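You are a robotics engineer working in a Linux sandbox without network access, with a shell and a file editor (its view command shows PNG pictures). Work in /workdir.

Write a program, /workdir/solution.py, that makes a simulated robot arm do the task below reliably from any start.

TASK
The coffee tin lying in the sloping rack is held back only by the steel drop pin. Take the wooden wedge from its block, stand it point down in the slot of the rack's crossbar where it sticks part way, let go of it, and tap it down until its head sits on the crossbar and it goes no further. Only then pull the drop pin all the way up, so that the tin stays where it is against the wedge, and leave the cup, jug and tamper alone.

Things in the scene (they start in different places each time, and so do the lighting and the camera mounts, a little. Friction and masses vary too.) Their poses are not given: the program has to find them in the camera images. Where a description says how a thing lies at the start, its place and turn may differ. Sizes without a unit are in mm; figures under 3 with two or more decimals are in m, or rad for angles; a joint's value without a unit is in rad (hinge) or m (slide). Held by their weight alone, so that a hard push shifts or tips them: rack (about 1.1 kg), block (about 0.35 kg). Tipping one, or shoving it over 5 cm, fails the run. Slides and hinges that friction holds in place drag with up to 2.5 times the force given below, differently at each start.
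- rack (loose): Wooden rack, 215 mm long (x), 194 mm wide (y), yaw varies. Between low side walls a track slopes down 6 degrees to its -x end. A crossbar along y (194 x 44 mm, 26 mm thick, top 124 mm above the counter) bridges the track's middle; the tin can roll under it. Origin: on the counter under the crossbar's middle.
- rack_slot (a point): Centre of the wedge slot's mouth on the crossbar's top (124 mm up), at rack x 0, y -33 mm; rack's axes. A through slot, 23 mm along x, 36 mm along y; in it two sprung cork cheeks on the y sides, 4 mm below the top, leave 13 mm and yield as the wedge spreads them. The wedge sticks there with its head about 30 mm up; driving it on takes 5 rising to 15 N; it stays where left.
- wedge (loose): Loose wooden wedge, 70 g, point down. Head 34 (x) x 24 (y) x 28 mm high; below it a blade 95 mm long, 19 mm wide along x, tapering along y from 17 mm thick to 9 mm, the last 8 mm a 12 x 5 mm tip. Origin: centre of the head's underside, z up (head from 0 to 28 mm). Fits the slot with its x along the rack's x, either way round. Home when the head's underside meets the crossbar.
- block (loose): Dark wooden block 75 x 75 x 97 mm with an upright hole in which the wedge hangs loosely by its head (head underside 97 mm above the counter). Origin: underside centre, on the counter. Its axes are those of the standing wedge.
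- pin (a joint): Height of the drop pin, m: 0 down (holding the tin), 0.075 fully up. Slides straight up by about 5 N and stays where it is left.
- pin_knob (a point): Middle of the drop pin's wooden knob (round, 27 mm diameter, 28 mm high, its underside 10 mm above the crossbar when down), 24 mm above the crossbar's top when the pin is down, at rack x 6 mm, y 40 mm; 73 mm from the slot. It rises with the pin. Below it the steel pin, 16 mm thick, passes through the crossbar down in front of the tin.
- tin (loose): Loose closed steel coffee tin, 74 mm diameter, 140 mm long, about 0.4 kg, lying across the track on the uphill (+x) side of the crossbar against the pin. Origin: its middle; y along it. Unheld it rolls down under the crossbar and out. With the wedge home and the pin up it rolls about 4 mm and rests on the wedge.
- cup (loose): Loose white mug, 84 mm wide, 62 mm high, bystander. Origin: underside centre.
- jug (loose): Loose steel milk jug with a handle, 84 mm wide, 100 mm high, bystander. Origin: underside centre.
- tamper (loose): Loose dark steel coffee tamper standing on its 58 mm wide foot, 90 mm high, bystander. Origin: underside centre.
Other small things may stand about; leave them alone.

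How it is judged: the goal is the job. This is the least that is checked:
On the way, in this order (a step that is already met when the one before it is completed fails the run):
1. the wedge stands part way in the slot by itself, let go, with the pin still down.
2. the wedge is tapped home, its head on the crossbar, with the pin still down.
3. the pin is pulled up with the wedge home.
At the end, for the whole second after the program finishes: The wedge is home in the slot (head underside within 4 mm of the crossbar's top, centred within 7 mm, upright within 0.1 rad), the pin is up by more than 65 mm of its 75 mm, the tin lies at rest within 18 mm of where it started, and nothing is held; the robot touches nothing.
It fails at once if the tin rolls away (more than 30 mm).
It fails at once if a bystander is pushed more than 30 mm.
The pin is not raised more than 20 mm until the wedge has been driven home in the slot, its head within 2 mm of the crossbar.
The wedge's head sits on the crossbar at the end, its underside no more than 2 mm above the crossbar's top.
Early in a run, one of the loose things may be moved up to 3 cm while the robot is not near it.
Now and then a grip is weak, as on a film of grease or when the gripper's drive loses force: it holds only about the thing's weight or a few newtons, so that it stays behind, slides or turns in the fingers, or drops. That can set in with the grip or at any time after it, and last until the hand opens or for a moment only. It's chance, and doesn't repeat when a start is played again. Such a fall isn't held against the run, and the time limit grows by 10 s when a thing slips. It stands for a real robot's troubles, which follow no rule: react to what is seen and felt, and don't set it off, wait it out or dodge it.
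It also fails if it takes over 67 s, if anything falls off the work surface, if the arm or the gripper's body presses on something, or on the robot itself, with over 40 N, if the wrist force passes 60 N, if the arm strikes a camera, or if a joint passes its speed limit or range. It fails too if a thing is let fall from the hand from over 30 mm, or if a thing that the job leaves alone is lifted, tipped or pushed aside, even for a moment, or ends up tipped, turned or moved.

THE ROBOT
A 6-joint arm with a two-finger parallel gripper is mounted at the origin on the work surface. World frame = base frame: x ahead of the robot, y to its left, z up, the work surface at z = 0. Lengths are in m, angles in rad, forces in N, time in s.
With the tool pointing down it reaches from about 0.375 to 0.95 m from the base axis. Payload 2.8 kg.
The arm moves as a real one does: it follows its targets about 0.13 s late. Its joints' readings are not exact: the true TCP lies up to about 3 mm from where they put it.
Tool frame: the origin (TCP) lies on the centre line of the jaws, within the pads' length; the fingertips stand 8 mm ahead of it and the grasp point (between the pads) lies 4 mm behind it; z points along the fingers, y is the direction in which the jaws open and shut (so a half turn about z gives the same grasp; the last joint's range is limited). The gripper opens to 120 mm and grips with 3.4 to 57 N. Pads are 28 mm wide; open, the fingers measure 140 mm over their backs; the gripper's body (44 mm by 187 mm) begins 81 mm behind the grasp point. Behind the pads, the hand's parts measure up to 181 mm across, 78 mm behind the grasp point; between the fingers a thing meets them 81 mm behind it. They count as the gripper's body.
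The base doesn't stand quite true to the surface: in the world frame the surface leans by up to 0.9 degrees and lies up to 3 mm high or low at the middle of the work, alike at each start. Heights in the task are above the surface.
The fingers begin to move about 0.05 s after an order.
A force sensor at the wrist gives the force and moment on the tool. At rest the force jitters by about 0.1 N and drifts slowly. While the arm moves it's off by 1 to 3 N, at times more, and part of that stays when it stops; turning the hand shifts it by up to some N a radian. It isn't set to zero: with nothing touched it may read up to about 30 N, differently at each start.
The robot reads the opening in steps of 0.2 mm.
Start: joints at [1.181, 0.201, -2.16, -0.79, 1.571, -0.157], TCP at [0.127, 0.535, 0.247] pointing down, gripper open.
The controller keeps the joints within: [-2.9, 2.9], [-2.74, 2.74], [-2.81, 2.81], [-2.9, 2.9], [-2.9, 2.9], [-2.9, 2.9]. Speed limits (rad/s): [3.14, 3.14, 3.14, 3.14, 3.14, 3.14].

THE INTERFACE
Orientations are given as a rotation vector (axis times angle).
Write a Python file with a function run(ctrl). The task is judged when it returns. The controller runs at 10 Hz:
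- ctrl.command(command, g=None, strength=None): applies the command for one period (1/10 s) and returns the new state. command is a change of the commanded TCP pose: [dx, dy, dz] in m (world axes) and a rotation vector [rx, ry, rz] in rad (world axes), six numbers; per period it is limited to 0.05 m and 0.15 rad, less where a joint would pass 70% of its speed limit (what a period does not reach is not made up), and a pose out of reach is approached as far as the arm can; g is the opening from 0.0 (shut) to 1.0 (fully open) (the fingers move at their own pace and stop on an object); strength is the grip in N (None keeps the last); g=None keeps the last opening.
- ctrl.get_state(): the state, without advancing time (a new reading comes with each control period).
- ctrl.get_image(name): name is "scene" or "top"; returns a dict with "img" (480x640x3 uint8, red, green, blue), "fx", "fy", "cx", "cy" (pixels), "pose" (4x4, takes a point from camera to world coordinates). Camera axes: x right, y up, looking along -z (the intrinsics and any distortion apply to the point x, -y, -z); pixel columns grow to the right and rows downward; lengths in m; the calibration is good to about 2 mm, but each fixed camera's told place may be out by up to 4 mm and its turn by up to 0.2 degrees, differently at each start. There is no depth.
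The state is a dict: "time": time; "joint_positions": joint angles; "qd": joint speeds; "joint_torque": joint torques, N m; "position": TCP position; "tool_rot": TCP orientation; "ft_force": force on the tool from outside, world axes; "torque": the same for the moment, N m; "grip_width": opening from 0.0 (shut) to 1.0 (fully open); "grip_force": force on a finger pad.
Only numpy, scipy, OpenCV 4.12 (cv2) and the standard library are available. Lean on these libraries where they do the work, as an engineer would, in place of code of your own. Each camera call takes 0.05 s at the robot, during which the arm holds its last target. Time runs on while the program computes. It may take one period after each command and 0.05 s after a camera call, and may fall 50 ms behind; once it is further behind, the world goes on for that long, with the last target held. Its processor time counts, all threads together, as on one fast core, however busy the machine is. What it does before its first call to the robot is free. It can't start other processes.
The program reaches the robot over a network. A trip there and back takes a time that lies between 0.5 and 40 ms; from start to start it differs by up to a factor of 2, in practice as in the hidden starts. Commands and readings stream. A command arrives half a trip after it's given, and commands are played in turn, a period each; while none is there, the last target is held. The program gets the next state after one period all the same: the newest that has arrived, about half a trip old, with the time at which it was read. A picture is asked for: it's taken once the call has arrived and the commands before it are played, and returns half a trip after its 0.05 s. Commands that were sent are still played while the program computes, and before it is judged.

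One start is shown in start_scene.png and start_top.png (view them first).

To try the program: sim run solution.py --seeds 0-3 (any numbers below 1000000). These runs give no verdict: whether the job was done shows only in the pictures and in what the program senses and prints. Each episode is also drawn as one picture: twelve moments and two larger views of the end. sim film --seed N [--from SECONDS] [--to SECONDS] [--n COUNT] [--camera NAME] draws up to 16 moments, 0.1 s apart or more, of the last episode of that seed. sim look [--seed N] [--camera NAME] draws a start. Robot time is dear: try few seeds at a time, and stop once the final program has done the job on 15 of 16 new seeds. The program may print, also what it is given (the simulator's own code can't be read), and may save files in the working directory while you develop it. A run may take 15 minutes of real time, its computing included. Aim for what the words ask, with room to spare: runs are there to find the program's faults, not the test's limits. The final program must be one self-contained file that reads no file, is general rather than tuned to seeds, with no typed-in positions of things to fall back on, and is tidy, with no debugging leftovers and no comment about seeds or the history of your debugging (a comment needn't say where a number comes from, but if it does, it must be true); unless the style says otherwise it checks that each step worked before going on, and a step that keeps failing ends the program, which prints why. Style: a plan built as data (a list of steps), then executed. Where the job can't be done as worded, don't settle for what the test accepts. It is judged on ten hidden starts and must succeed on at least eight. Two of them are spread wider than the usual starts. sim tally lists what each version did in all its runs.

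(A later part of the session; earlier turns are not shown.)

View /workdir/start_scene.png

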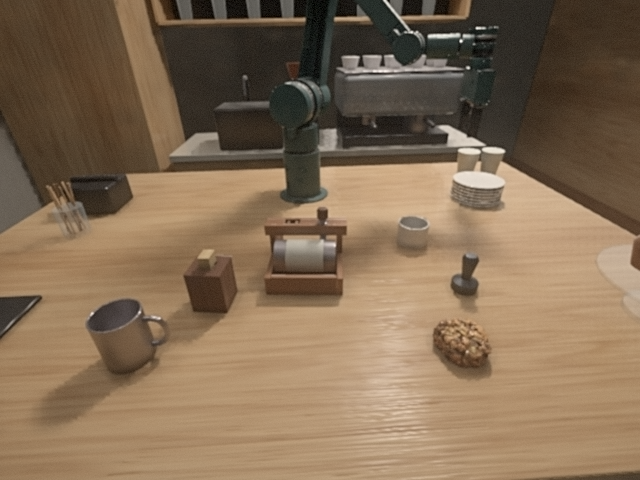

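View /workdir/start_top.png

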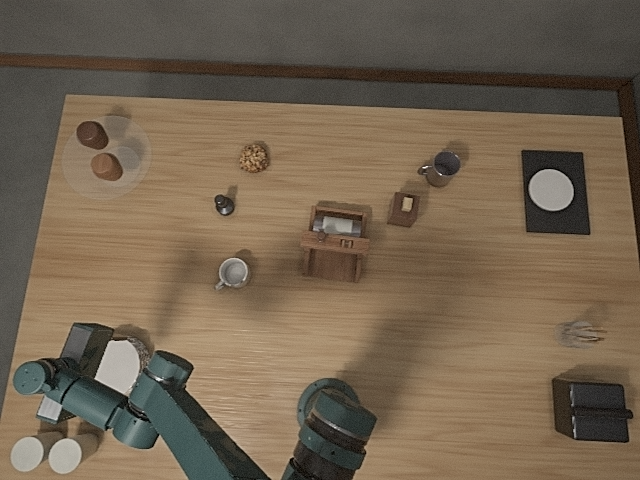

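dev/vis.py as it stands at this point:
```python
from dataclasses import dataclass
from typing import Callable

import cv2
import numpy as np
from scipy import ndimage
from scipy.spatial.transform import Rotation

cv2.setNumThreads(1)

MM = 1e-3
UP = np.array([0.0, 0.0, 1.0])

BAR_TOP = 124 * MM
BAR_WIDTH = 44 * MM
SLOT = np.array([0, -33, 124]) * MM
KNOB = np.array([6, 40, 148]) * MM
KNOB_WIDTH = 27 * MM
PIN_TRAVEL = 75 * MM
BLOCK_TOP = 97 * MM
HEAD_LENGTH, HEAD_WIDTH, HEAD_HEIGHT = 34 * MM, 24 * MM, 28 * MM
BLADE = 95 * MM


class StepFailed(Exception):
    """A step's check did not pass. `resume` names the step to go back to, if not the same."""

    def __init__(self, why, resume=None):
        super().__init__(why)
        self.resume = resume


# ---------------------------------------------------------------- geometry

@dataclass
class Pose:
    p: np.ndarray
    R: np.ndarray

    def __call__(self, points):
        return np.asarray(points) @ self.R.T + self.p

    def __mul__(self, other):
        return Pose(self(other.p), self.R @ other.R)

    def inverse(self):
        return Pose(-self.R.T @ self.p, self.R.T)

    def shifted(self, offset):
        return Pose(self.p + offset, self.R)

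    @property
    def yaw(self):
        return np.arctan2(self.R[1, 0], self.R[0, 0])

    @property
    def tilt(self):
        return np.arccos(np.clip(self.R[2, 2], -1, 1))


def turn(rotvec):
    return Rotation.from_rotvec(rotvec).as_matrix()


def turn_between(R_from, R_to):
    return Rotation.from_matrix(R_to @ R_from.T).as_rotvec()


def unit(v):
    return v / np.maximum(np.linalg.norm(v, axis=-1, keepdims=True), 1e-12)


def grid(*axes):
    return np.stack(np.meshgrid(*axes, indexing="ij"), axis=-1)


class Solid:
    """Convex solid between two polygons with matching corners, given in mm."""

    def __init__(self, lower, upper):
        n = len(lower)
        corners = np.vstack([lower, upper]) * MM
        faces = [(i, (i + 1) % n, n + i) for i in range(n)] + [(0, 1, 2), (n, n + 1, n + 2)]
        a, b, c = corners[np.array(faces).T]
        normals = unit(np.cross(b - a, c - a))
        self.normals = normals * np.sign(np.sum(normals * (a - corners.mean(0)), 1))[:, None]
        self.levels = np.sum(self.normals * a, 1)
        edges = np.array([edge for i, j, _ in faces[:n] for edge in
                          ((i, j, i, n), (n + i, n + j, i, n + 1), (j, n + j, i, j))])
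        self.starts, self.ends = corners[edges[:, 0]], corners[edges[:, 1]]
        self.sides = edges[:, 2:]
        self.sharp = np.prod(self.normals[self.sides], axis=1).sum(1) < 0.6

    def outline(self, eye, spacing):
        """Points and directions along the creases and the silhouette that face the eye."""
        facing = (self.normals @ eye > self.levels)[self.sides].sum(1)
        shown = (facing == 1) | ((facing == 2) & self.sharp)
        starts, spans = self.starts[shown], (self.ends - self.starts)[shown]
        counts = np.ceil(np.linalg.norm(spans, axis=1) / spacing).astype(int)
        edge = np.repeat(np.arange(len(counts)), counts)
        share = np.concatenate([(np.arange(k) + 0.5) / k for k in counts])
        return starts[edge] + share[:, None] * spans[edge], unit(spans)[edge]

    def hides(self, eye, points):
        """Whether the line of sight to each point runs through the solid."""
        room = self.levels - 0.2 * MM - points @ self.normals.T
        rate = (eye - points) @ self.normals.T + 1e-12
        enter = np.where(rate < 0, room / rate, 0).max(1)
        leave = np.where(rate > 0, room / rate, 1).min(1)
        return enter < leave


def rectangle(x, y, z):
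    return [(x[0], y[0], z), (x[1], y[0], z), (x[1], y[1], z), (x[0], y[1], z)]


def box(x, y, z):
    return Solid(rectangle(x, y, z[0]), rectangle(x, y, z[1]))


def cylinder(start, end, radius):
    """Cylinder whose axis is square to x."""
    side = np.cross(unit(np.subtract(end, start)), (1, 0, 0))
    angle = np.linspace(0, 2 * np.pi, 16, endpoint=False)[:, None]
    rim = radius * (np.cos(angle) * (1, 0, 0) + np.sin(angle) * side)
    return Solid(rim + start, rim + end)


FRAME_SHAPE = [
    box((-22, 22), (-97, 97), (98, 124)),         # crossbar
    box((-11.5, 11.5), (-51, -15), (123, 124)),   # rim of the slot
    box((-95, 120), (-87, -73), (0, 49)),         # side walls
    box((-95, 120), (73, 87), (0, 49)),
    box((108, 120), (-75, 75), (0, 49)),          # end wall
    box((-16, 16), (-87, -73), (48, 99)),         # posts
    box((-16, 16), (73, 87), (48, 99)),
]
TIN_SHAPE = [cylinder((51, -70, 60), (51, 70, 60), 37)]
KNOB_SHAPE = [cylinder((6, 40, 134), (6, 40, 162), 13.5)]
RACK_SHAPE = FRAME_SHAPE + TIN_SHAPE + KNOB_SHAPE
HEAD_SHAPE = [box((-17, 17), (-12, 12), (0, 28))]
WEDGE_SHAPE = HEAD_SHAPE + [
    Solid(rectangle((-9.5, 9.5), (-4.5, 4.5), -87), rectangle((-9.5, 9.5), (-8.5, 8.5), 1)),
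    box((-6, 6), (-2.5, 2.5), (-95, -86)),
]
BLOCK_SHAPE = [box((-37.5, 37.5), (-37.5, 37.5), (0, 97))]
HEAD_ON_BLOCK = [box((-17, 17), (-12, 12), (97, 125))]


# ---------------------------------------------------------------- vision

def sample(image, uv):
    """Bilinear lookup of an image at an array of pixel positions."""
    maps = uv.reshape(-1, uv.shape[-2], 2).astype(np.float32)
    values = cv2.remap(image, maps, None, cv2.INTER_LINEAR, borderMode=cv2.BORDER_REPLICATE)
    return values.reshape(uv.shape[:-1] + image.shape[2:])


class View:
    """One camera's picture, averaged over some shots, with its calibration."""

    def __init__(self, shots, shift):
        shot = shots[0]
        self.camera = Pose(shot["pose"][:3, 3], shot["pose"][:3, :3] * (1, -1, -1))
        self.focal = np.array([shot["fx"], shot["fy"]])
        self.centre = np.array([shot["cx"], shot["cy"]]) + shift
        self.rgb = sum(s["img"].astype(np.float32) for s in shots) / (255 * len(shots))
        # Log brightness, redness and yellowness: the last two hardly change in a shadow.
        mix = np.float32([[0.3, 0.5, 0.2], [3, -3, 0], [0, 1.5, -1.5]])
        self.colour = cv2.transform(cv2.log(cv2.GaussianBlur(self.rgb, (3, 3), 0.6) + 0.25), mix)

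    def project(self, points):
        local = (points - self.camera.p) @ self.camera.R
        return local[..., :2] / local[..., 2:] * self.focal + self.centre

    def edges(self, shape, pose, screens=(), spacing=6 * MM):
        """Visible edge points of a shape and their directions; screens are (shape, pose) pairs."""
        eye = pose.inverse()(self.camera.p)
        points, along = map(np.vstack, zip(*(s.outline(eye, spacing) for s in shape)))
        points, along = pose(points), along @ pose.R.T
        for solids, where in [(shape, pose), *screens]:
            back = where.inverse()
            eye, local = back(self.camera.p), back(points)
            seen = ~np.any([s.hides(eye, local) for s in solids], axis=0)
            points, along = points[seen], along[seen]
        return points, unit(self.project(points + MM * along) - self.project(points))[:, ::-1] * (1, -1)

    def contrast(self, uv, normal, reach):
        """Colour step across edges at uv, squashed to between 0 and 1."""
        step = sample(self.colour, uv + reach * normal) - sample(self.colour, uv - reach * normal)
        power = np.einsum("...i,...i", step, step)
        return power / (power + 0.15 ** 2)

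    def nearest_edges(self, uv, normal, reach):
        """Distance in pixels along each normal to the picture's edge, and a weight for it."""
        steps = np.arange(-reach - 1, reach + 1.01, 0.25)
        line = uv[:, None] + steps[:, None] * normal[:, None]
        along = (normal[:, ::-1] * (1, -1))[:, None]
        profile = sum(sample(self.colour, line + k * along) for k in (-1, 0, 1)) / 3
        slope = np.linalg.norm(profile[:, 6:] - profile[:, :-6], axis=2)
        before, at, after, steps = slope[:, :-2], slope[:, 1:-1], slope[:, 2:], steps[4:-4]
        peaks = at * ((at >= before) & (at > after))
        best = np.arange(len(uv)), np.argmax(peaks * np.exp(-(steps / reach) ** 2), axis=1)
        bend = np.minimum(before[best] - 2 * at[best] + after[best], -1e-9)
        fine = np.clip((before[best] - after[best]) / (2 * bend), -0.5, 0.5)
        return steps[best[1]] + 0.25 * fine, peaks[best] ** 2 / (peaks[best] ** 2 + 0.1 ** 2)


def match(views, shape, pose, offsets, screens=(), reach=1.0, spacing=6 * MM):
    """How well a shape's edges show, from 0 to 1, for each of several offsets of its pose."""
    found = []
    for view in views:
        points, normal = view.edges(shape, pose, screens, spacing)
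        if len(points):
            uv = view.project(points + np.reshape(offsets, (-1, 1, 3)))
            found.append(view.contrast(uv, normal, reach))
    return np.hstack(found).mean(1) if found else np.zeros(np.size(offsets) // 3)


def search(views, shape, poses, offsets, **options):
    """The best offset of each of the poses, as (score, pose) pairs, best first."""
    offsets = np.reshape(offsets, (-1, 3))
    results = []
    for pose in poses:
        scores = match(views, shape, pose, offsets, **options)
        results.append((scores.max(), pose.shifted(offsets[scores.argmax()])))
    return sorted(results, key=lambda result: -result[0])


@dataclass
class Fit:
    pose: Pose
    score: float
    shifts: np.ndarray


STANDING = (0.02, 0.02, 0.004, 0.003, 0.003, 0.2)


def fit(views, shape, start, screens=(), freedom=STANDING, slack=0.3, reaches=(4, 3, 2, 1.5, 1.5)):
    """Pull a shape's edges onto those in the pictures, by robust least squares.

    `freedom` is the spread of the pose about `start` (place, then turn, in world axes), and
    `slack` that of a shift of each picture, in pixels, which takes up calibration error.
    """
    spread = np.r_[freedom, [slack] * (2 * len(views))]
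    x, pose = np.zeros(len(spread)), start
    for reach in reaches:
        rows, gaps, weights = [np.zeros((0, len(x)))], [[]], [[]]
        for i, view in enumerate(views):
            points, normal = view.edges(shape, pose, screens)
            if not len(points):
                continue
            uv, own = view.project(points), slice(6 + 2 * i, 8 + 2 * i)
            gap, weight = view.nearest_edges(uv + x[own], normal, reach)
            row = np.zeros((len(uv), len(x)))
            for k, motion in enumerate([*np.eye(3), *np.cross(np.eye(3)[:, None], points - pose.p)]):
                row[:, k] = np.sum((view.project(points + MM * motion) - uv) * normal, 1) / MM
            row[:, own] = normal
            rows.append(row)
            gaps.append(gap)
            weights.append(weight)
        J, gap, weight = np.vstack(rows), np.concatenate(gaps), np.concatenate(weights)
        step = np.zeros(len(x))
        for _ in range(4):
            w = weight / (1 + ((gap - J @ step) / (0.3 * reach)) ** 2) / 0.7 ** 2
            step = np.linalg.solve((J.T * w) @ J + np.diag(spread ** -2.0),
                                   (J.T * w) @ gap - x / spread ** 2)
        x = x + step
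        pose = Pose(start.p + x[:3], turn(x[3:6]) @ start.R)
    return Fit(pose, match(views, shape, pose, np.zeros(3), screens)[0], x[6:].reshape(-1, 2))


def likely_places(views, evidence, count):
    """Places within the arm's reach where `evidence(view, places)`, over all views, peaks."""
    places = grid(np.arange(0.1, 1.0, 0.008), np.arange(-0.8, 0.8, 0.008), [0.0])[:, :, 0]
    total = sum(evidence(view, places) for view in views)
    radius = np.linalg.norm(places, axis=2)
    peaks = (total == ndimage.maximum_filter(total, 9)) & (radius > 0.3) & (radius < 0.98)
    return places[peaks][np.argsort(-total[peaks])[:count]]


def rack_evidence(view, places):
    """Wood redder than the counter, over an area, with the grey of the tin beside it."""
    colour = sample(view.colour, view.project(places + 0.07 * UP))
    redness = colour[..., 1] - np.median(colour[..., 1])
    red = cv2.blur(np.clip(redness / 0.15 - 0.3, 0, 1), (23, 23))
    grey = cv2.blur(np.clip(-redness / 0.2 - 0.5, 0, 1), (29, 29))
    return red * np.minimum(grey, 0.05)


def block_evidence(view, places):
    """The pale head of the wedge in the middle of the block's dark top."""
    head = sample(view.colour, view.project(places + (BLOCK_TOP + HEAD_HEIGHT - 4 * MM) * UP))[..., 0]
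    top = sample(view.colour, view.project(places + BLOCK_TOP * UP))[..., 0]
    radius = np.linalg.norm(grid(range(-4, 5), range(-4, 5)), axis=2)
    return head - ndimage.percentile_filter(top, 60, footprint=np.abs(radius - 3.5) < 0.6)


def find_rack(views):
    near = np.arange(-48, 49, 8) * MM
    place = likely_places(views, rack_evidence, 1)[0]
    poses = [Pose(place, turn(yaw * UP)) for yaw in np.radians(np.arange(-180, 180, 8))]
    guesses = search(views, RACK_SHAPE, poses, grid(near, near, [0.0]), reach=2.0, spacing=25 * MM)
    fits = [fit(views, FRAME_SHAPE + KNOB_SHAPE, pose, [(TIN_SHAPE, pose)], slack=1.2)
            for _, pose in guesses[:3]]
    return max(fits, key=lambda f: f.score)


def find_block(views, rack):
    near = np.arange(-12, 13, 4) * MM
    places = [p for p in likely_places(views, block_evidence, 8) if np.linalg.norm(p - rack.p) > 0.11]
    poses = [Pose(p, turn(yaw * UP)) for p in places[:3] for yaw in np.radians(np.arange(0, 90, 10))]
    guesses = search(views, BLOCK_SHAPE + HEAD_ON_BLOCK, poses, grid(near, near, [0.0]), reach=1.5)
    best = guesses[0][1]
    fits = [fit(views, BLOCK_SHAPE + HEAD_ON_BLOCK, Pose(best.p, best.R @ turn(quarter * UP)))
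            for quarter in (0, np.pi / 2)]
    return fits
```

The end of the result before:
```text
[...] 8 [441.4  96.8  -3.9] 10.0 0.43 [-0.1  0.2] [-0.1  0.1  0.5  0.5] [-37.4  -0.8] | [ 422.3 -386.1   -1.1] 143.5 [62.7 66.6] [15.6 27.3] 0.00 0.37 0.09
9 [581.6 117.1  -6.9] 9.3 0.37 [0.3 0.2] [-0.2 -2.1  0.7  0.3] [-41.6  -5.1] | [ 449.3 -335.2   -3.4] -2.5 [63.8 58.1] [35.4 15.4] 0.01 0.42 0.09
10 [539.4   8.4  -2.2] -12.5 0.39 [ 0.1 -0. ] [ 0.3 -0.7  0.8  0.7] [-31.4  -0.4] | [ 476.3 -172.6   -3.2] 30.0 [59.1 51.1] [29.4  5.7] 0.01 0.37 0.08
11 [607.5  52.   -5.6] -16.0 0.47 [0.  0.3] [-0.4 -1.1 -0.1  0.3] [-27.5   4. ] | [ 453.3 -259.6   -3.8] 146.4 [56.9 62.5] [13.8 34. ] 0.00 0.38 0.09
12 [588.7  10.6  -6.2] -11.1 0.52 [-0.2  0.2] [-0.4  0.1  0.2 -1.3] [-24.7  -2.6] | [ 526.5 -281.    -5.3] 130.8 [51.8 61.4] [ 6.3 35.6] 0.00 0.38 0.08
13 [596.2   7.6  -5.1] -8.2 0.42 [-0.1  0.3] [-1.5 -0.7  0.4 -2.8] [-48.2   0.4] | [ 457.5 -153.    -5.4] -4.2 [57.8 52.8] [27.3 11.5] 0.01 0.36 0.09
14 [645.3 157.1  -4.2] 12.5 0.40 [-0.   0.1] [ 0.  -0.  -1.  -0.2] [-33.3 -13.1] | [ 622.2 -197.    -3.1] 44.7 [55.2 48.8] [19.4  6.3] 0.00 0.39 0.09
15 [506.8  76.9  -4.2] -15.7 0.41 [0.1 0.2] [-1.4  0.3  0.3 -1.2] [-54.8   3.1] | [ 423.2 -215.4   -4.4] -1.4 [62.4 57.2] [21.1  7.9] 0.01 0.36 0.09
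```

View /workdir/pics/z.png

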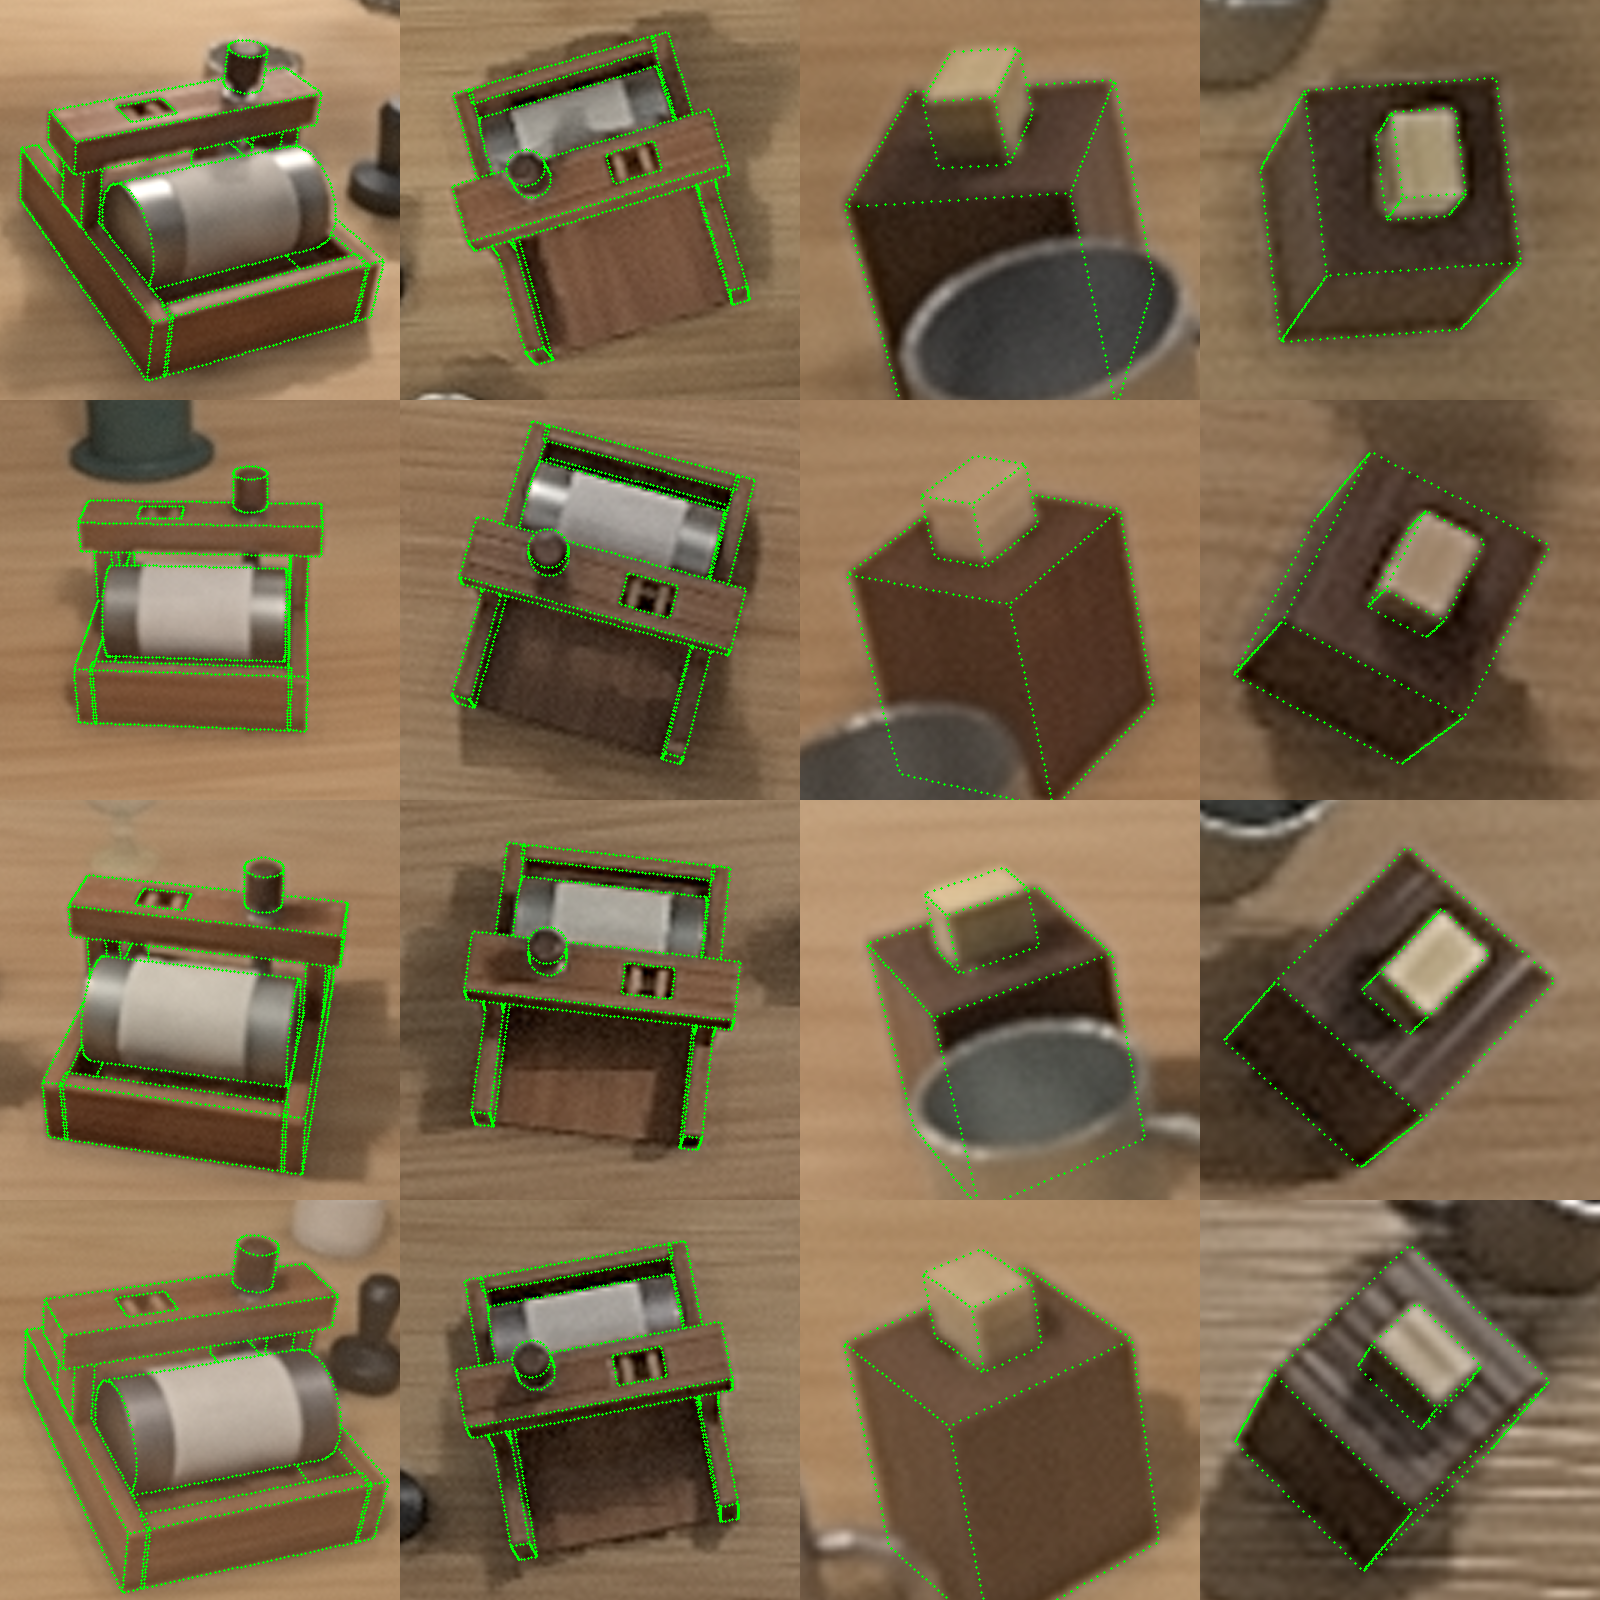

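```bash
cd /workdir; python3 - <<'E'
s=open('dev/vis.py').read()
s=s.replace('''    poses = [Pose(place, turn(yaw * UP)) for yaw in np.radians(np.arange(-180, 180, 8))]
''','''    # Most of the bare wood lies downhill of the rack's origin.
    poses = [Pose(place + 35 * MM * R[:, 0], R) for R in turn(np.outer(np.radians(range(0, 360, 8)), UP))]
''').replace("    return fits\n","    return max(fits, key=lambda f: match(views, HEAD_ON_BLOCK, f.pose, np.zeros(3), reach=0.3)[0])\n")
open('dev/vis.py','w').write(s)
E
cat > dev/e1.py <<'E'

import pickle
np.set_printoptions(precision=1,suppress=True,linewidth=200)
def down(jaw): return turn((jaw+np.pi/2)*UP)@np.diag([1.,-1,-1])
def run(ctrl):
    shots=lambda:{n:[ctrl.get_image(n) for _ in range(2)] for n in("scene","top")}
    V=[View(s,0) for s in shots().values()]
    r=find_rack(V)
    for v,s in zip(V,r.shifts): v.centre+=s
    rack=r.pose; b=find_block(V,rack).pose
    s=ctrl.get_state(); T=Pose(s['position'].copy(),turn(s['tool_rot'])); f0=[s['ft_force']]; fr=[rack]; pics={}
    def cmd(p,R,g=None,st=None,tag=''):
        s=ctrl.command(np.r_[p-T.p,turn_between(T.R,R)],None if g is None else g/.12,st); T.p,T.R=p.copy(),R
        if tag: print(tag,"%.2f"%s['time'],fr[0].inverse()(s['position'])*1e3,(s['position']-p)@fr[0].R*1e3,turn_between(R,turn(s['tool_rot']))*1e3,'F',(s['ft_force']-f0[0])@fr[0].R,"w %.1f %.1f"%(s['grip_width']*120,s['grip_force']))
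        return s
    def hold(n,g=None,st=None,tag=''):
        for _ in range(n): s=cmd(T.p,T.R,g,st,tag)
        return s
    def mv(p,R,n,g=None,tag=''):
        p0,R0=T.p,T.R; w=turn_between(R0,R)
        for k in range(1,n+1):
            u=k/n;u=u*u*(3-2*u); cmd(p0+u*(p-p0),turn(u*w)@R0,g,None,tag)
    def tare(): f0[0]=hold(5,tag='settle')['ft_force']
    R=down(rack.yaw-np.pi/2); Rx=down(rack.yaw)
    mv(rack(KNOB)+.1*UP,R,20,.06); mv(rack(KNOB),R,7); tare()
    hold(8,0,3.4,'knobY'); hold(4,.06,tag='open')
    mv(rack(KNOB+[0,.006,0]),R,3); tare(); hold(8,0,3.4,'knobY+6'); hold(3,.06)
    mv(rack(KNOB)+.04*UP,R,5,.075); mv(rack(SLOT+[.006,0,.05]),Rx,15);mv(rack(SLOT+[.006,0,-.005]),Rx,6); tare(); hold(8,0,3.4,'barX+6'); hold(3,.075)
    mv(rack(SLOT+[0,0,.03]),Rx,4);mv(rack([0,-.075,.144]),Rx,8,0);tare()
    for k in range(30):
        s=cmd(T.p-.001*UP,Rx,tag='z')
        if (s['ft_force']-f0[0])[2]>8: break
    hold(3,tag='zh'); mv(T.p+.08*UP,Rx,6,.06)
    V=[View(s,k) for s,k in zip(shots().values(),r.shifts)]
    b=find_block(V,rack).pose; fr[0]=b
    Rb=down((b.yaw+np.pi/2)%np.pi-np.pi/2)
    mv(b([0,0,.2]),Rb,12);mv(b([0,0,.11]),Rb,8);tare(); pics['a']=shots();hold(6,0,20,'grip');mv(b([0,0,.25]),Rb,12,tag='lift');hold(4,tag='h');pics['b']=shots()
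    fr[0]=rack;mv(rack(SLOT)+.125*UP,Rx,14);tare();pics['c']=shots(); print(ctrl.get_state())
    for k in range(45):
        s=cmd(T.p-.002*UP,Rx,tag='in')
        if (s['ft_force']-f0[0])[2]>5: break
    hold(3,tag='h');hold(4,.06,tag='rel');mv(T.p+.05*UP,Rx,5);hold(5,0);pics['d']=shots()
    pickle.dump(pics,open('/workdir/data/e1.pkl','wb'))
E
cat dev/vis.py dev/e1.py > dev/exp.py; sim run dev/exp.py --seeds 0
python3 - <<'E'
import pickle,cv2,numpy as np
p=pickle.load(open('/workdir/data/e1.pkl','rb'))
cv2.imwrite('/workdir/pics/z.png',cv2.resize(np.vstack([np.hstack([p[k]['scene'][0]['img'][80:360,110:390] for k in p]),np.hstack([p[k]['top'][0]['img'][100:380,270:550] for k in p])])[...,::-1],None,fx=1.8,fy=1.8,interpolation=cv2.INTER_CUBIC))
E
```

View /workdir/pics/z.png

```text
seed 0: ran (27.13 s, 0.46 s of it while the program computed)
  peaks (forces smoothed over 0.04 s; joint_speed as a share of its limit): {'wrist_N': 16.37, 'joint_speed': 0.52}
  printed:
    settle 3.43 [  5.6  43.  152.4] [-0.4  3.   4.4] [-1.3 -3.   1. ] F [ 0.4 -0.3 -0.3] w 59.9 0.0
    settle 3.53 [  5.5  43.1 150.5] [-0.5  3.1  2.5] [-1.5 -5.   1. ] F [ 0.2  0.1 -0. ] w 59.9 0.0
    settle 3.63 [  5.5  43.  150.5] [-0.5  3.   2.5] [-1.6 -6.6  0.9] F [-0.1 -0.1 -0.2] w 59.9 0.0
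    settle 3.73 [  5.2  42.3 150.1] [-0.8  2.3  2.1] [-2.3 -6.   0.1] F [ 0.3 -0.1 -0. ] w 59.9 0.0
    settle 3.83 [  4.9  42.1 149.6] [-1.1  2.1  1.6] [-2.3 -5.4 -0. ] F [ 0.3 -0.5  0.2] w 59.9 0.0
    knobY 3.93 [  4.7  42.1 149.4] [-1.3  2.1  1.4] [-2.2 -4.9 -0.1] F [-0.1  0.2 -0.5] w 55.4 0.0
    knobY 4.03 [  4.6  42.  149.2] [-1.4  2.   1.2] [-2.2 -4.6 -0.1] F [-0.3  0.3  0.1] w 31.3 0.0
    knobY 4.13 [  4.5  42.4 149.2] [-1.5  2.4  1.2] [-0.6 -4.9  0. ] F [-0.1  1.3  0.5] w 26.8 3.4
    knobY 4.23 [  4.5  42.4 149.2] [-1.5  2.4  1.2] [-0.8 -4.8  0. ] F [-0.1  1.6  0.3] w 26.8 3.4
    knobY 4.33 [  4.5  42.4 149.2] [-1.5  2.4  1.2] [-0.8 -4.9 -0.4] F [-0.4  1.6  0.4] w 26.8 3.4
    knobY 4.43 [  4.5  42.4 149.1] [-1.5  2.4  1.1] [-0.8 -4.9 -0.4] F [-0.5  1.7  0.6] w 26.8 3.4
    knobY 4.53 [  4.5  42.4 149.2] [-1.5  2.4  1.2] [-0.9 -4.9 -0.4] F [-0.6  1.6  0.4] w 26.8 3.4
    knobY 4.63 [  4.5  42.5 149.1] [-1.5  2.5  1.1] [-0.9 -4.8 -0.4] F [-0.5  1.7  0.9] w 26.8 3.4
    open 4.73 [  4.5  42.  149. ] [-1.5  2.   1. ] [-2.2 -4.4 -0.7] F [0.5 0.1 0.2] w 31.5 0.0
    open 4.83 [  3.8  42.  148.4] [-2.2  2.   0.4] [-1.8 -3.  -0.4] F [-0.2  0.5 -0.2] w 53.5 0.0
    open 4.93 [  3.9  41.9 148.5] [-2.1  1.9  0.5] [-2.  -3.1 -0.6] F [ 0.1  0.6 -0.2] w 59.2 0.0
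    open 5.03 [  4.   41.8 148.5] [-2.   1.8  0.5] [-2.1 -3.2 -0.7] F [ 0.1  0.  -0.3] w 59.9 0.0
    settle 5.43 [  2.6  44.4 146.9] [-3.4 -1.6 -1.1] [-1.8 -0.5 -4.3] F [-0.2  0.1 -0.5] w 59.9 0.0
    settle 5.53 [  3.6  46.1 148. ] [-2.4  0.1  0. ] [-2.1 -3.5 -2.8] F [ 0.4 -0.1 -0.1] w 59.9 0.0
    settle 5.63 [  4.2  47.1 148.6] [-1.8  1.1  0.6] [-2.2 -5.  -1.7] F [-0.2  0.1 -0.2] w 59.9 0.0
    settle 5.73 [  4.6  47.6 149. ] [-1.4  1.6  1. ] [-2.2 -6.  -0.9] F [ 0.4 -0.   0.3] w 59.9 0.0
    settle 5.83 [  4.7  47.9 149.2] [-1.3  1.9  1.2] [-2.3 -6.5 -0.5] F [ 0.2  0.1 -0.4] w 59.9 0.0
    knobY+6 5.93 [  4.6  48.  149. ] [-1.4  2.   1. ] [-2.2 -5.4 -0.2] F [0.1 0.3 0.1] w 55.4 0.0
    knobY+6 6.03 [  4.6  45.7 148.7] [-1.4 -0.3  0.7] [-11.4  -3.   -0.6] F [-2.1 -7.7  2.9] w 31.7 3.6
    knobY+6 6.13 [  4.5  47.  148.8] [-1.5  1.   0.8] [-7.7 -3.8  0.3] F [ 1.8 -1.9 -2. ] w 26.8 3.4
    knobY+6 6.23 [  4.4  47.1 148.8] [-1.6  1.1  0.8] [-6.1 -3.7 -0. ] F [-0.3 -1.8  0.5] w 26.8 3.4
    knobY+6 6.33 [  4.4  47.2 148.8] [-1.6  1.2  0.8] [-5.5 -3.8 -0.2] F [-0.4 -2.3  0.9] w 26.8 3.4
    knobY+6 6.43 [  4.4  47.2 148.8] [-1.6  1.2  0.8] [-5.1 -3.8 -0.3] F [-0.6 -2.8  1.1] w 26.8 3.4
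    knobY+6 6.53 [  4.4  47.2 148.8] [-1.6  1.2  0.8] [-4.8 -3.8 -0.4] F [-0.5 -3.3  1.4] w 26.8 3.4
    knobY+6 6.63 [  4.4  47.2 148.8] [-1.6  1.2  0.8] [-4.5 -3.8 -0.5] F [-0.7 -3.6  1.4] w 26.8 3.4
    settle 9.63 [  4.7 -31.  122.5] [-1.3  2.   3.5] [  3.8  -1.1 -14.9] F [-0.   0.7 -0. ] w 75.0 0.0
    settle 9.73 [  4.9 -30.9 121. ] [-1.1  2.1  2. ] [  3.5  -2.3 -14.9] F [-0.5  0.4  0.2] w 75.0 0.0
    settle 9.83 [  5.1 -30.9 121. ] [-0.9  2.1  2. ] [  3.2  -3.5 -14.9] F [-0.5  0.1  0.6] w 75.0 0.0
    settle 9.93 [  4.8 -30.8 120.7] [-1.2  2.2  1.7] [  3.9  -3.3 -14.9] F [-0.8  0.3  0.4] w 75.0 0.0
    settle 10.03 [  4.6 -30.8 120.4] [-1.4  2.2  1.4] [  4.   -2.8 -14.9] F [-0.5  0.4  0.3] w 75.0 0.0
    barX+6 10.13 [  4.5 -30.8 120.2] [-1.5  2.2  1.2] [  4.1  -2.5 -14.9] F [ 0.2 -0.1  0.1] w 70.3 0.0
    barX+6 10.23 [  3.6 -30.8 119.9] [-2.4  2.2  0.9] [  4.2  -1.2 -14.5] F [-8.2 -1.   8.6] w 53.7 3.5
    barX+6 10.33 [  3.4 -30.8 119.6] [-2.6  2.2  0.6] [  4.7  -0.6 -14.4] F [-6.8 -0.6  6.8] w 49.8 3.5
    barX+6 10.43 [  3.4 -30.8 119.6] [-2.6  2.2  0.6] [  4.7  -0.6 -14.4] F [-6.5 -0.7  5.8] w 44.3 3.4
    barX+6 10.53 [  3.6 -30.8 119.6] [-2.4  2.2  0.6] [  4.6  -0.8 -14.3] F [-2.8 -0.   1.9] w 44.1 3.4
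    barX+6 10.63 [  3.6 -30.8 119.6] [-2.4  2.2  0.6] [  4.6  -0.7 -14.3] F [-3.4 -0.2  2.8] w 44.1 3.4
    barX+6 10.73 [  3.6 -30.8 119.6] [-2.4  2.2  0.6] [  4.6  -0.7 -14.3] F [-3.7 -0.2  2.5] w 44.1 3.4
    barX+6 10.83 [  3.6 -30.8 119.6] [-2.4  2.2  0.6] [  4.7  -0.7 -14.3] F [-3.8 -0.3  3. ] w 44.1 3.4
    settle 12.43 [ -1.6 -72.2 145.5] [-1.6  2.8  1.5] [  4.   -2.1 -15.7] F [-0.4  0.2  0. ] w 0.6 0.0
    settle 12.53 [ -1.6 -72.8 145.2] [-1.6  2.2  1.2] [  4.   -2.1 -15.2] F [0.  0.6 0.1] w 0.6 0.0
    settle 12.63 [ -1.6 -72.8 145.1] [-1.6  2.2  1.1] [  4.1  -2.3 -14.8] F [-0.1  0.5  0.4] w 0.6 0.0
    settle 12.73 [ -1.6 -72.8 145. ] [-1.6  2.2  1. ] [  4.1  -2.1 -14.7] F [-0.2  0.4 -0. ] w 0.6 0.0
    settle 12.83 [ -1.6 -72.8 145. ] [-1.6  2.2  1. ] [  4.1  -2.1 -14.7] F [0.1 0.4 0.2] w 0.6 0.0
    z 12.93 [ -1.6 -72.8 144.9] [-1.6  2.2  1.9] [  4.   -2.4 -14.7] F [-0.2  0.1 -0.1] w 0.6 0.0
    z 13.03 [ -1.6 -72.8 144.2] [-1.6  2.2  2.2] [  4.   -2.3 -14.7] F [ 0.1 -0.1  0.1] w 0.6 0.0
    z 13.13 [ -1.7 -72.8 143.1] [-1.7  2.2  2.1] [  4.1  -2.  -14.7] F [-0.2 -0.1  0.3] w 0.6 0.0
    z 13.23 [ -1.7 -72.8 142.1] [-1.7  2.2  2.1] [  4.1  -1.9 -14.7] F [-0.  -0.1 -0.2] w 0.6 0.0
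    z 13.33 [ -1.6 -72.8 141.2] [-1.7  2.2  2.2] [  4.1  -2.  -14.7] F [-0.3 -0.3 -0.2] w 0.6 0.0
    z 13.43 [ -1.6 -72.8 140.2] [-1.7  2.2  2.2] [  4.1  -2.  -14.7] F [-0.7 -0.2  0.2] w 0.6 0.0
    z 13.53 [ -1.6 -72.7 139.2] [-1.6  2.3  2.2] [  4.7  -2.2 -14.7] F [-0.4  0.2 -0.2] w 0.6 0.0
    z 13.63 [ -1.6 -72.7 138.2] [-1.6  2.3  2.2] [  4.7  -2.2 -14.8] F [-0.3 -0.2 -0.1] w 0.6 0.0
    z 13.73 [ -1.5 -73.  137.2] [-1.6  2.   2.2] [  4.6  -2.2 -15.4] F [-0.  -0.2  0.1] w 0.6 0.0
    z 13.83 [ -1.5 -73.1 136.2] [-1.6  1.9  2.2] [  4.6  -2.3 -15.4] F [-0.4 -0.5 -0.1] w 0.6 0.0
    z 13.93 [ -1.5 -73.1 135.2] [-1.6  1.9  2.2] [  4.6  -2.2 -15.4] F [-0.4 -0.1  0.2] w 0.6 0.0
    z 14.03 [ -1.5 -73.  134.2] [-1.6  2.   2.2] [  4.6  -2.2 -15.4] F [-0.5  0.   0.1] w 0.6 0.0
    z 14.13 [ -1.5 -73.1 133.5] [-1.5  1.9  2.5] [  4.2  -2.8 -15.6] F [-4.3 -0.1  5.6] w 0.6 2.8
    z 14.23 [ -1.  -73.2 133.4] [-1.   1.8  3.4] [  3.1  -4.9 -15.5] F [-7.9 -0.6 12.4] w 0.6 6.1
    zh 14.33 [ -0.1 -73.2 133.4] [-0.2  1.8  3.4] [  2.2  -7.6 -15.5] F [-7.1 -0.6 14.2] w 2.2 7.1
    zh 14.43 [  0.2 -73.2 133.4] [0.1 1.8 3.4] [  1.9  -8.4 -15.5] F [-7.1 -0.9 14.3] w 2.5 7.4
    zh 14.53 [  0.2 -73.2 133.4] [0.1 1.8 3.4] [  1.8  -8.6 -15.5] F [-7.  -0.6 14.9] w 2.7 7.4
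    settle 17.51 [  1.1   1.9 113.4] [1.1 1.9 3.4] [  5.2   0.9 -14. ] F [-0.7 -0.3 -1.2] w 59.9 0.0
    settle 17.61 [  0.9   1.9 112.1] [0.9 1.9 2.1] [  4.3  -0.1 -14.3] F [-0.6  0.5 -0.5] w 59.9 0.0
    settle 17.71 [  0.6   1.7 112.1] [0.6 1.7 2.1] [  3.5  -0.9 -14.8] F [-1.1 -0.1 -0.5] w 59.9 0.0
    settle 17.81 [  0.3   2.  111.8] [0.3 2.  1.8] [  3.9  -0.5 -15. ] F [-0.8  0.2 -0.4] w 59.9 0.0
    settle 17.91 [  0.2   2.3 111.5] [0.2 2.3 1.5] [  4.2  -0.1 -15. ] F [-0.7  0.2 -0.5] w 59.9 0.0
    grip 18.23 [ -0.1   2.5 111. ] [-0.1  2.5  1. ] [  4.3   0.9 -15. ] F [ 0.1 -0.4  0.3] w 55.4 0.0
    grip 18.33 [ -0.6   2.3 111. ] [-0.6  2.3  1. ] [  2.7   2.3 -15.1] F [-1.6 -1.7  0.2] w 33.9 20.0
    grip 18.43 [ -0.3   2.6 110.9] [-0.3  2.6  0.9] [  4.    1.6 -14.9] F [-0.2 -0.3  0.1] w 33.9 20.0
    grip 18.53 [ -0.2   2.6 110.9] [-0.2  2.6  0.9] [  4.2   1.6 -14.9] F [ 0.3 -0.3  0.1] w 33.9 20.0
    grip 18.63 [ -0.3   2.6 110.9] [-0.3  2.6  0.9] [  4.    1.7 -15. ] F [ 0.1 -0.6 -0.2] w 33.9 20.0
    grip 18.73 [ -0.3   2.6 110.9] [-0.3  2.6  0.9] [  4.1   1.6 -15. ] F [ 0.3 -0.1  0.1] w 33.9 20.0
    lift 18.83 [ -0.3   2.6 110.9] [-0.3  2.6 -1.9] [  4.1   1.6 -15. ] F [ 0.  -0.2  0.1] w 33.9 20.0
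    lift 18.93 [ -0.3   2.7 111. ] [-0.3  2.7 -9.4] [  4.3   1.8 -15. ] F [ 0.6 -0.7 -0.8] w 33.9 20.0
    lift 19.03 [ -1.    4.1 115.5] [ -1.    4.1 -16.4] [  7.7   5.5 -15. ] F [ 0.2 -0.2 -1.3] w 33.9 20.0
    lift 19.13 [ -1.4   4.7 126.6] [ -1.4   4.7 -19.7] [  7.7   5.7 -15. ] F [-0.3 -0.8 -0.7] w 33.9 20.0
    lift 19.23 [ -2.1   6.1 139.6] [ -2.1   6.1 -23.1] [  9.1   7.3 -15. ] F [-0.6  0.7 -0.6] w 33.9 20.0
    lift 19.33 [ -2.    5.8 155.4] [ -2.    5.8 -24.6] [  8.5   6.6 -15. ] F [-0.6 -0.5 -1.6] w 33.9 20.0
    lift 19.43 [ -1.9   5.6 172.4] [ -1.9   5.6 -25. ] [  8.2   6.2 -15. ] F [-0.   0.2 -0.5] w 33.9 20.0
    lift 19.53 [ -1.9   5.5 189.6] [ -1.9   5.5 -24.1] [  7.8   5.9 -15. ] F [-0.3 -0.3 -0.4] w 33.9 20.0
    lift 19.63 [ -1.8   5.4 206.2] [ -1.8   5.4 -21.9] [  7.4   5.4 -15. ] F [ 0.1  0.6 -0.2] w 33.9 20.0
    lift 19.73 [ -1.8   5.3 221.1] [ -1.8   5.3 -18.5] [  7.    4.9 -14.9] F [-0.2  0.   0.1] w 33.9 20.0
    lift 19.83 [ -1.8   5.2 233.5] [ -1.8   5.2 -13.8] [  6.7   4.5 -14.9] F [-0.4 -0.2 -0.7] w 33.9 20.0
    lift 19.93 [ -1.5   4.7 242.6] [-1.5  4.7 -7.4] [  6.2   4.  -14.9] F [-0.1 -0.1 -0.3] w 33.9 20.0
    h 20.03 [ -0.9   3.6 248.2] [-0.9  3.6 -1.8] [  4.7   2.3 -14.9] F [ 0.2 -0.3 -0.1] w 33.9 20.0
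    h 20.13 [ -0.9   3.5 249.3] [-0.9  3.5 -0.7] [  5.4   3.  -15. ] F [ 0.2 -0.  -0.3] w 33.9 20.0
    h 20.23 [ -0.8   3.3 249.5] [-0.8  3.3 -0.5] [  5.6   3.3 -15. ] F [ 0.2 -0.1 -0.7] w 33.9 20.0
    h 20.33 [ -0.6   2.9 250. ] [-0.6  2.9  0. ] [  5.    2.6 -15. ] F [ 0.3 -0.1 -0.4] w 33.9 20.0
    settle 22.07 [ -3.7 -35.3 252.6] [-3.1 -2.3  3.6] [ 4.5 -1.  -9.6] F [ 0.6  0.6 -0.1] w 33.9 20.0
    settle 22.17 [ -2.6 -33.  252.6] [-2.  -0.   3.6] [  3.6  -3.7 -15. ] F [ 0.6  0.1 -0.2] w 33.9 20.0
    settle 22.27 [ -2.6 -32.3 251.1] [-2.1  0.7  2.1] [  3.9  -2.  -16.3] F [ 0.4  0.1 -0.2] w 33.9 20.0
    settle 22.37 [ -2.5 -31.9 250.5] [-1.9  1.2  1.5] [  4.   -1.7 -16.2] F [ 0.4  0.6 -0.2] w 33.9 20.0
    settle 22.47 [ -2.4 -31.5 250.2] [-1.8  1.5  1.2] [  4.   -1.6 -15.8] F [ 0.3  0.1 -0.5] w 33.9 20.0
    {'time': 22.7, 'joint_positions': array([-0.2,  0.2, -2.1, -0.8,  1.6, -1.5]), 'qd': array([ 0.,  0., -0., -0., -0., -0.]), 'joint_torque': array([10.2, -7.6, 24.2, -7.1,  1.1,  0.8]), 'position': array([ 0.6, -0. ,  0.2]), 'tool_rot': array([-2.5, -1.8, -0. ]), 'ft_force': array([ 2.5,  5.1, -8.9]), 'torque': array([ 0.1, -0.2, -0.1]), 'grip_force': 19.964248538017273, 'grip_width': 0.2823784143904064}
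    in 22.80 [ -2.1 -30.9 249.9] [-1.5  2.1  2.9] [  4.   -2.4 -15. ] F [0.1 0.  0.1] w 33.9 20.0
    in 22.90 [ -1.3 -30.8 249.3] [-0.7  2.2  4.3] [  4.   -4.2 -15. ] F [0.  0.1 0.3] w 33.9 20.0
    in 23.00 [ -0.3 -30.7 248.2] [0.3 2.3 5.2] [  3.7  -5.9 -15. ] F [-0.  -0.3  0.4] w 33.9 20.0
    in 23.10 [  0.8 -30.6 247.2] [1.3 2.4 6.2] [  3.3  -8.  -15. ] F [0.2 0.1 0.6] w 33.9 20.0
    in 23.20 [ -0.2 -30.6 244.3] [0.3 2.4 5.3] [  3.7  -6.  -14.9] F [-0.6  0.1  0.3] w 33.9 20.0
    in 23.30 [ -1.2 -30.7 241.3] [-0.6  2.3  4.3] [  4.2  -3.9 -15. ] F [0.1 0.2 0.4] w 33.9 20.0
    in 23.40 [ -1.4 -30.8 239. ] [-0.9  2.2  4.1] [  4.2  -3.4 -15. ] F [0.2 0.  0.4] w 33.9 20.0
    in 23.50 [ -1.7 -30.8 236.8] [-1.2  2.2  3.8] [  4.3  -2.9 -15. ] F [0.1 0.4 0.1] w 33.9 20.0
    in 23.60 [ -1.8 -30.8 234.8] [-1.3  2.2  3.8] [  4.3  -3.  -15. ] F [-0.4 -0.   3.3] w 33.9 20.0
    in 23.70 [ -1.3 -30.8 233.2] [-0.8  2.2  4.2] [  3.9  -4.4 -15. ] F [ 1.2 -0.2  0.9] w 33.9 19.9
    in 23.80 [ -1.3 -30.8 231.2] [-0.8  2.2  4.2] [  3.9  -4.5 -15. ] F [2.1 0.3 0.9] w 33.9 19.9
    in 23.90 [ -0.9 -30.7 230.1] [-0.4  2.3  5.1] [  3.5  -6.3 -14.8] F [-2.5  0.   9.7] w 33.9 20.0
    h 24.00 [ -0.4 -30.6 229.3] [0.1 2.4 4.3] [  3.2  -8.3 -14.8] F [ 0.5 -0.   2.9] w 33.9 20.0
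    h 24.10 [ -1.4 -30.2 227. ] [-0.9  2.8  2. ] [  5.9  -5.1 -14.8] F [0.9 1.2 3.7] w 33.9 20.0
    h 24.20 [ -1.3 -30.2 226.9] [-0.9  2.8  1.9] [  6.   -5.  -14.8] F [0.7 1.3 5. ] w 33.9 20.0
    rel 24.30 [ -2.  -30.9 226. ] [-1.5  2.1  1. ] [  4.8  -2.3 -15.2] F [0.7 0.3 1.2] w 38.6 0.0
    rel 24.40 [ -3.1 -30.9 224.7] [-2.7  2.1 -0.3] [  5.2   0.6 -15. ] F [ 0.5 -0.   0.7] w 56.4 0.1
    rel 24.50 [ -3.1 -30.9 224.6] [-2.7  2.1 -0.4] [  5.1   0.6 -14.9] F [ 0.2 -0.2  0.9] w 59.5 0.1
    rel 24.60 [ -3.1 -30.9 224.7] [-2.6  2.1 -0.3] [  5.1   0.5 -14.9] F [0.3 0.2 1.1] w 59.9 0.0
seed 0 drawn, picture: /workdir/pics/film_17_0.png
1 run
```

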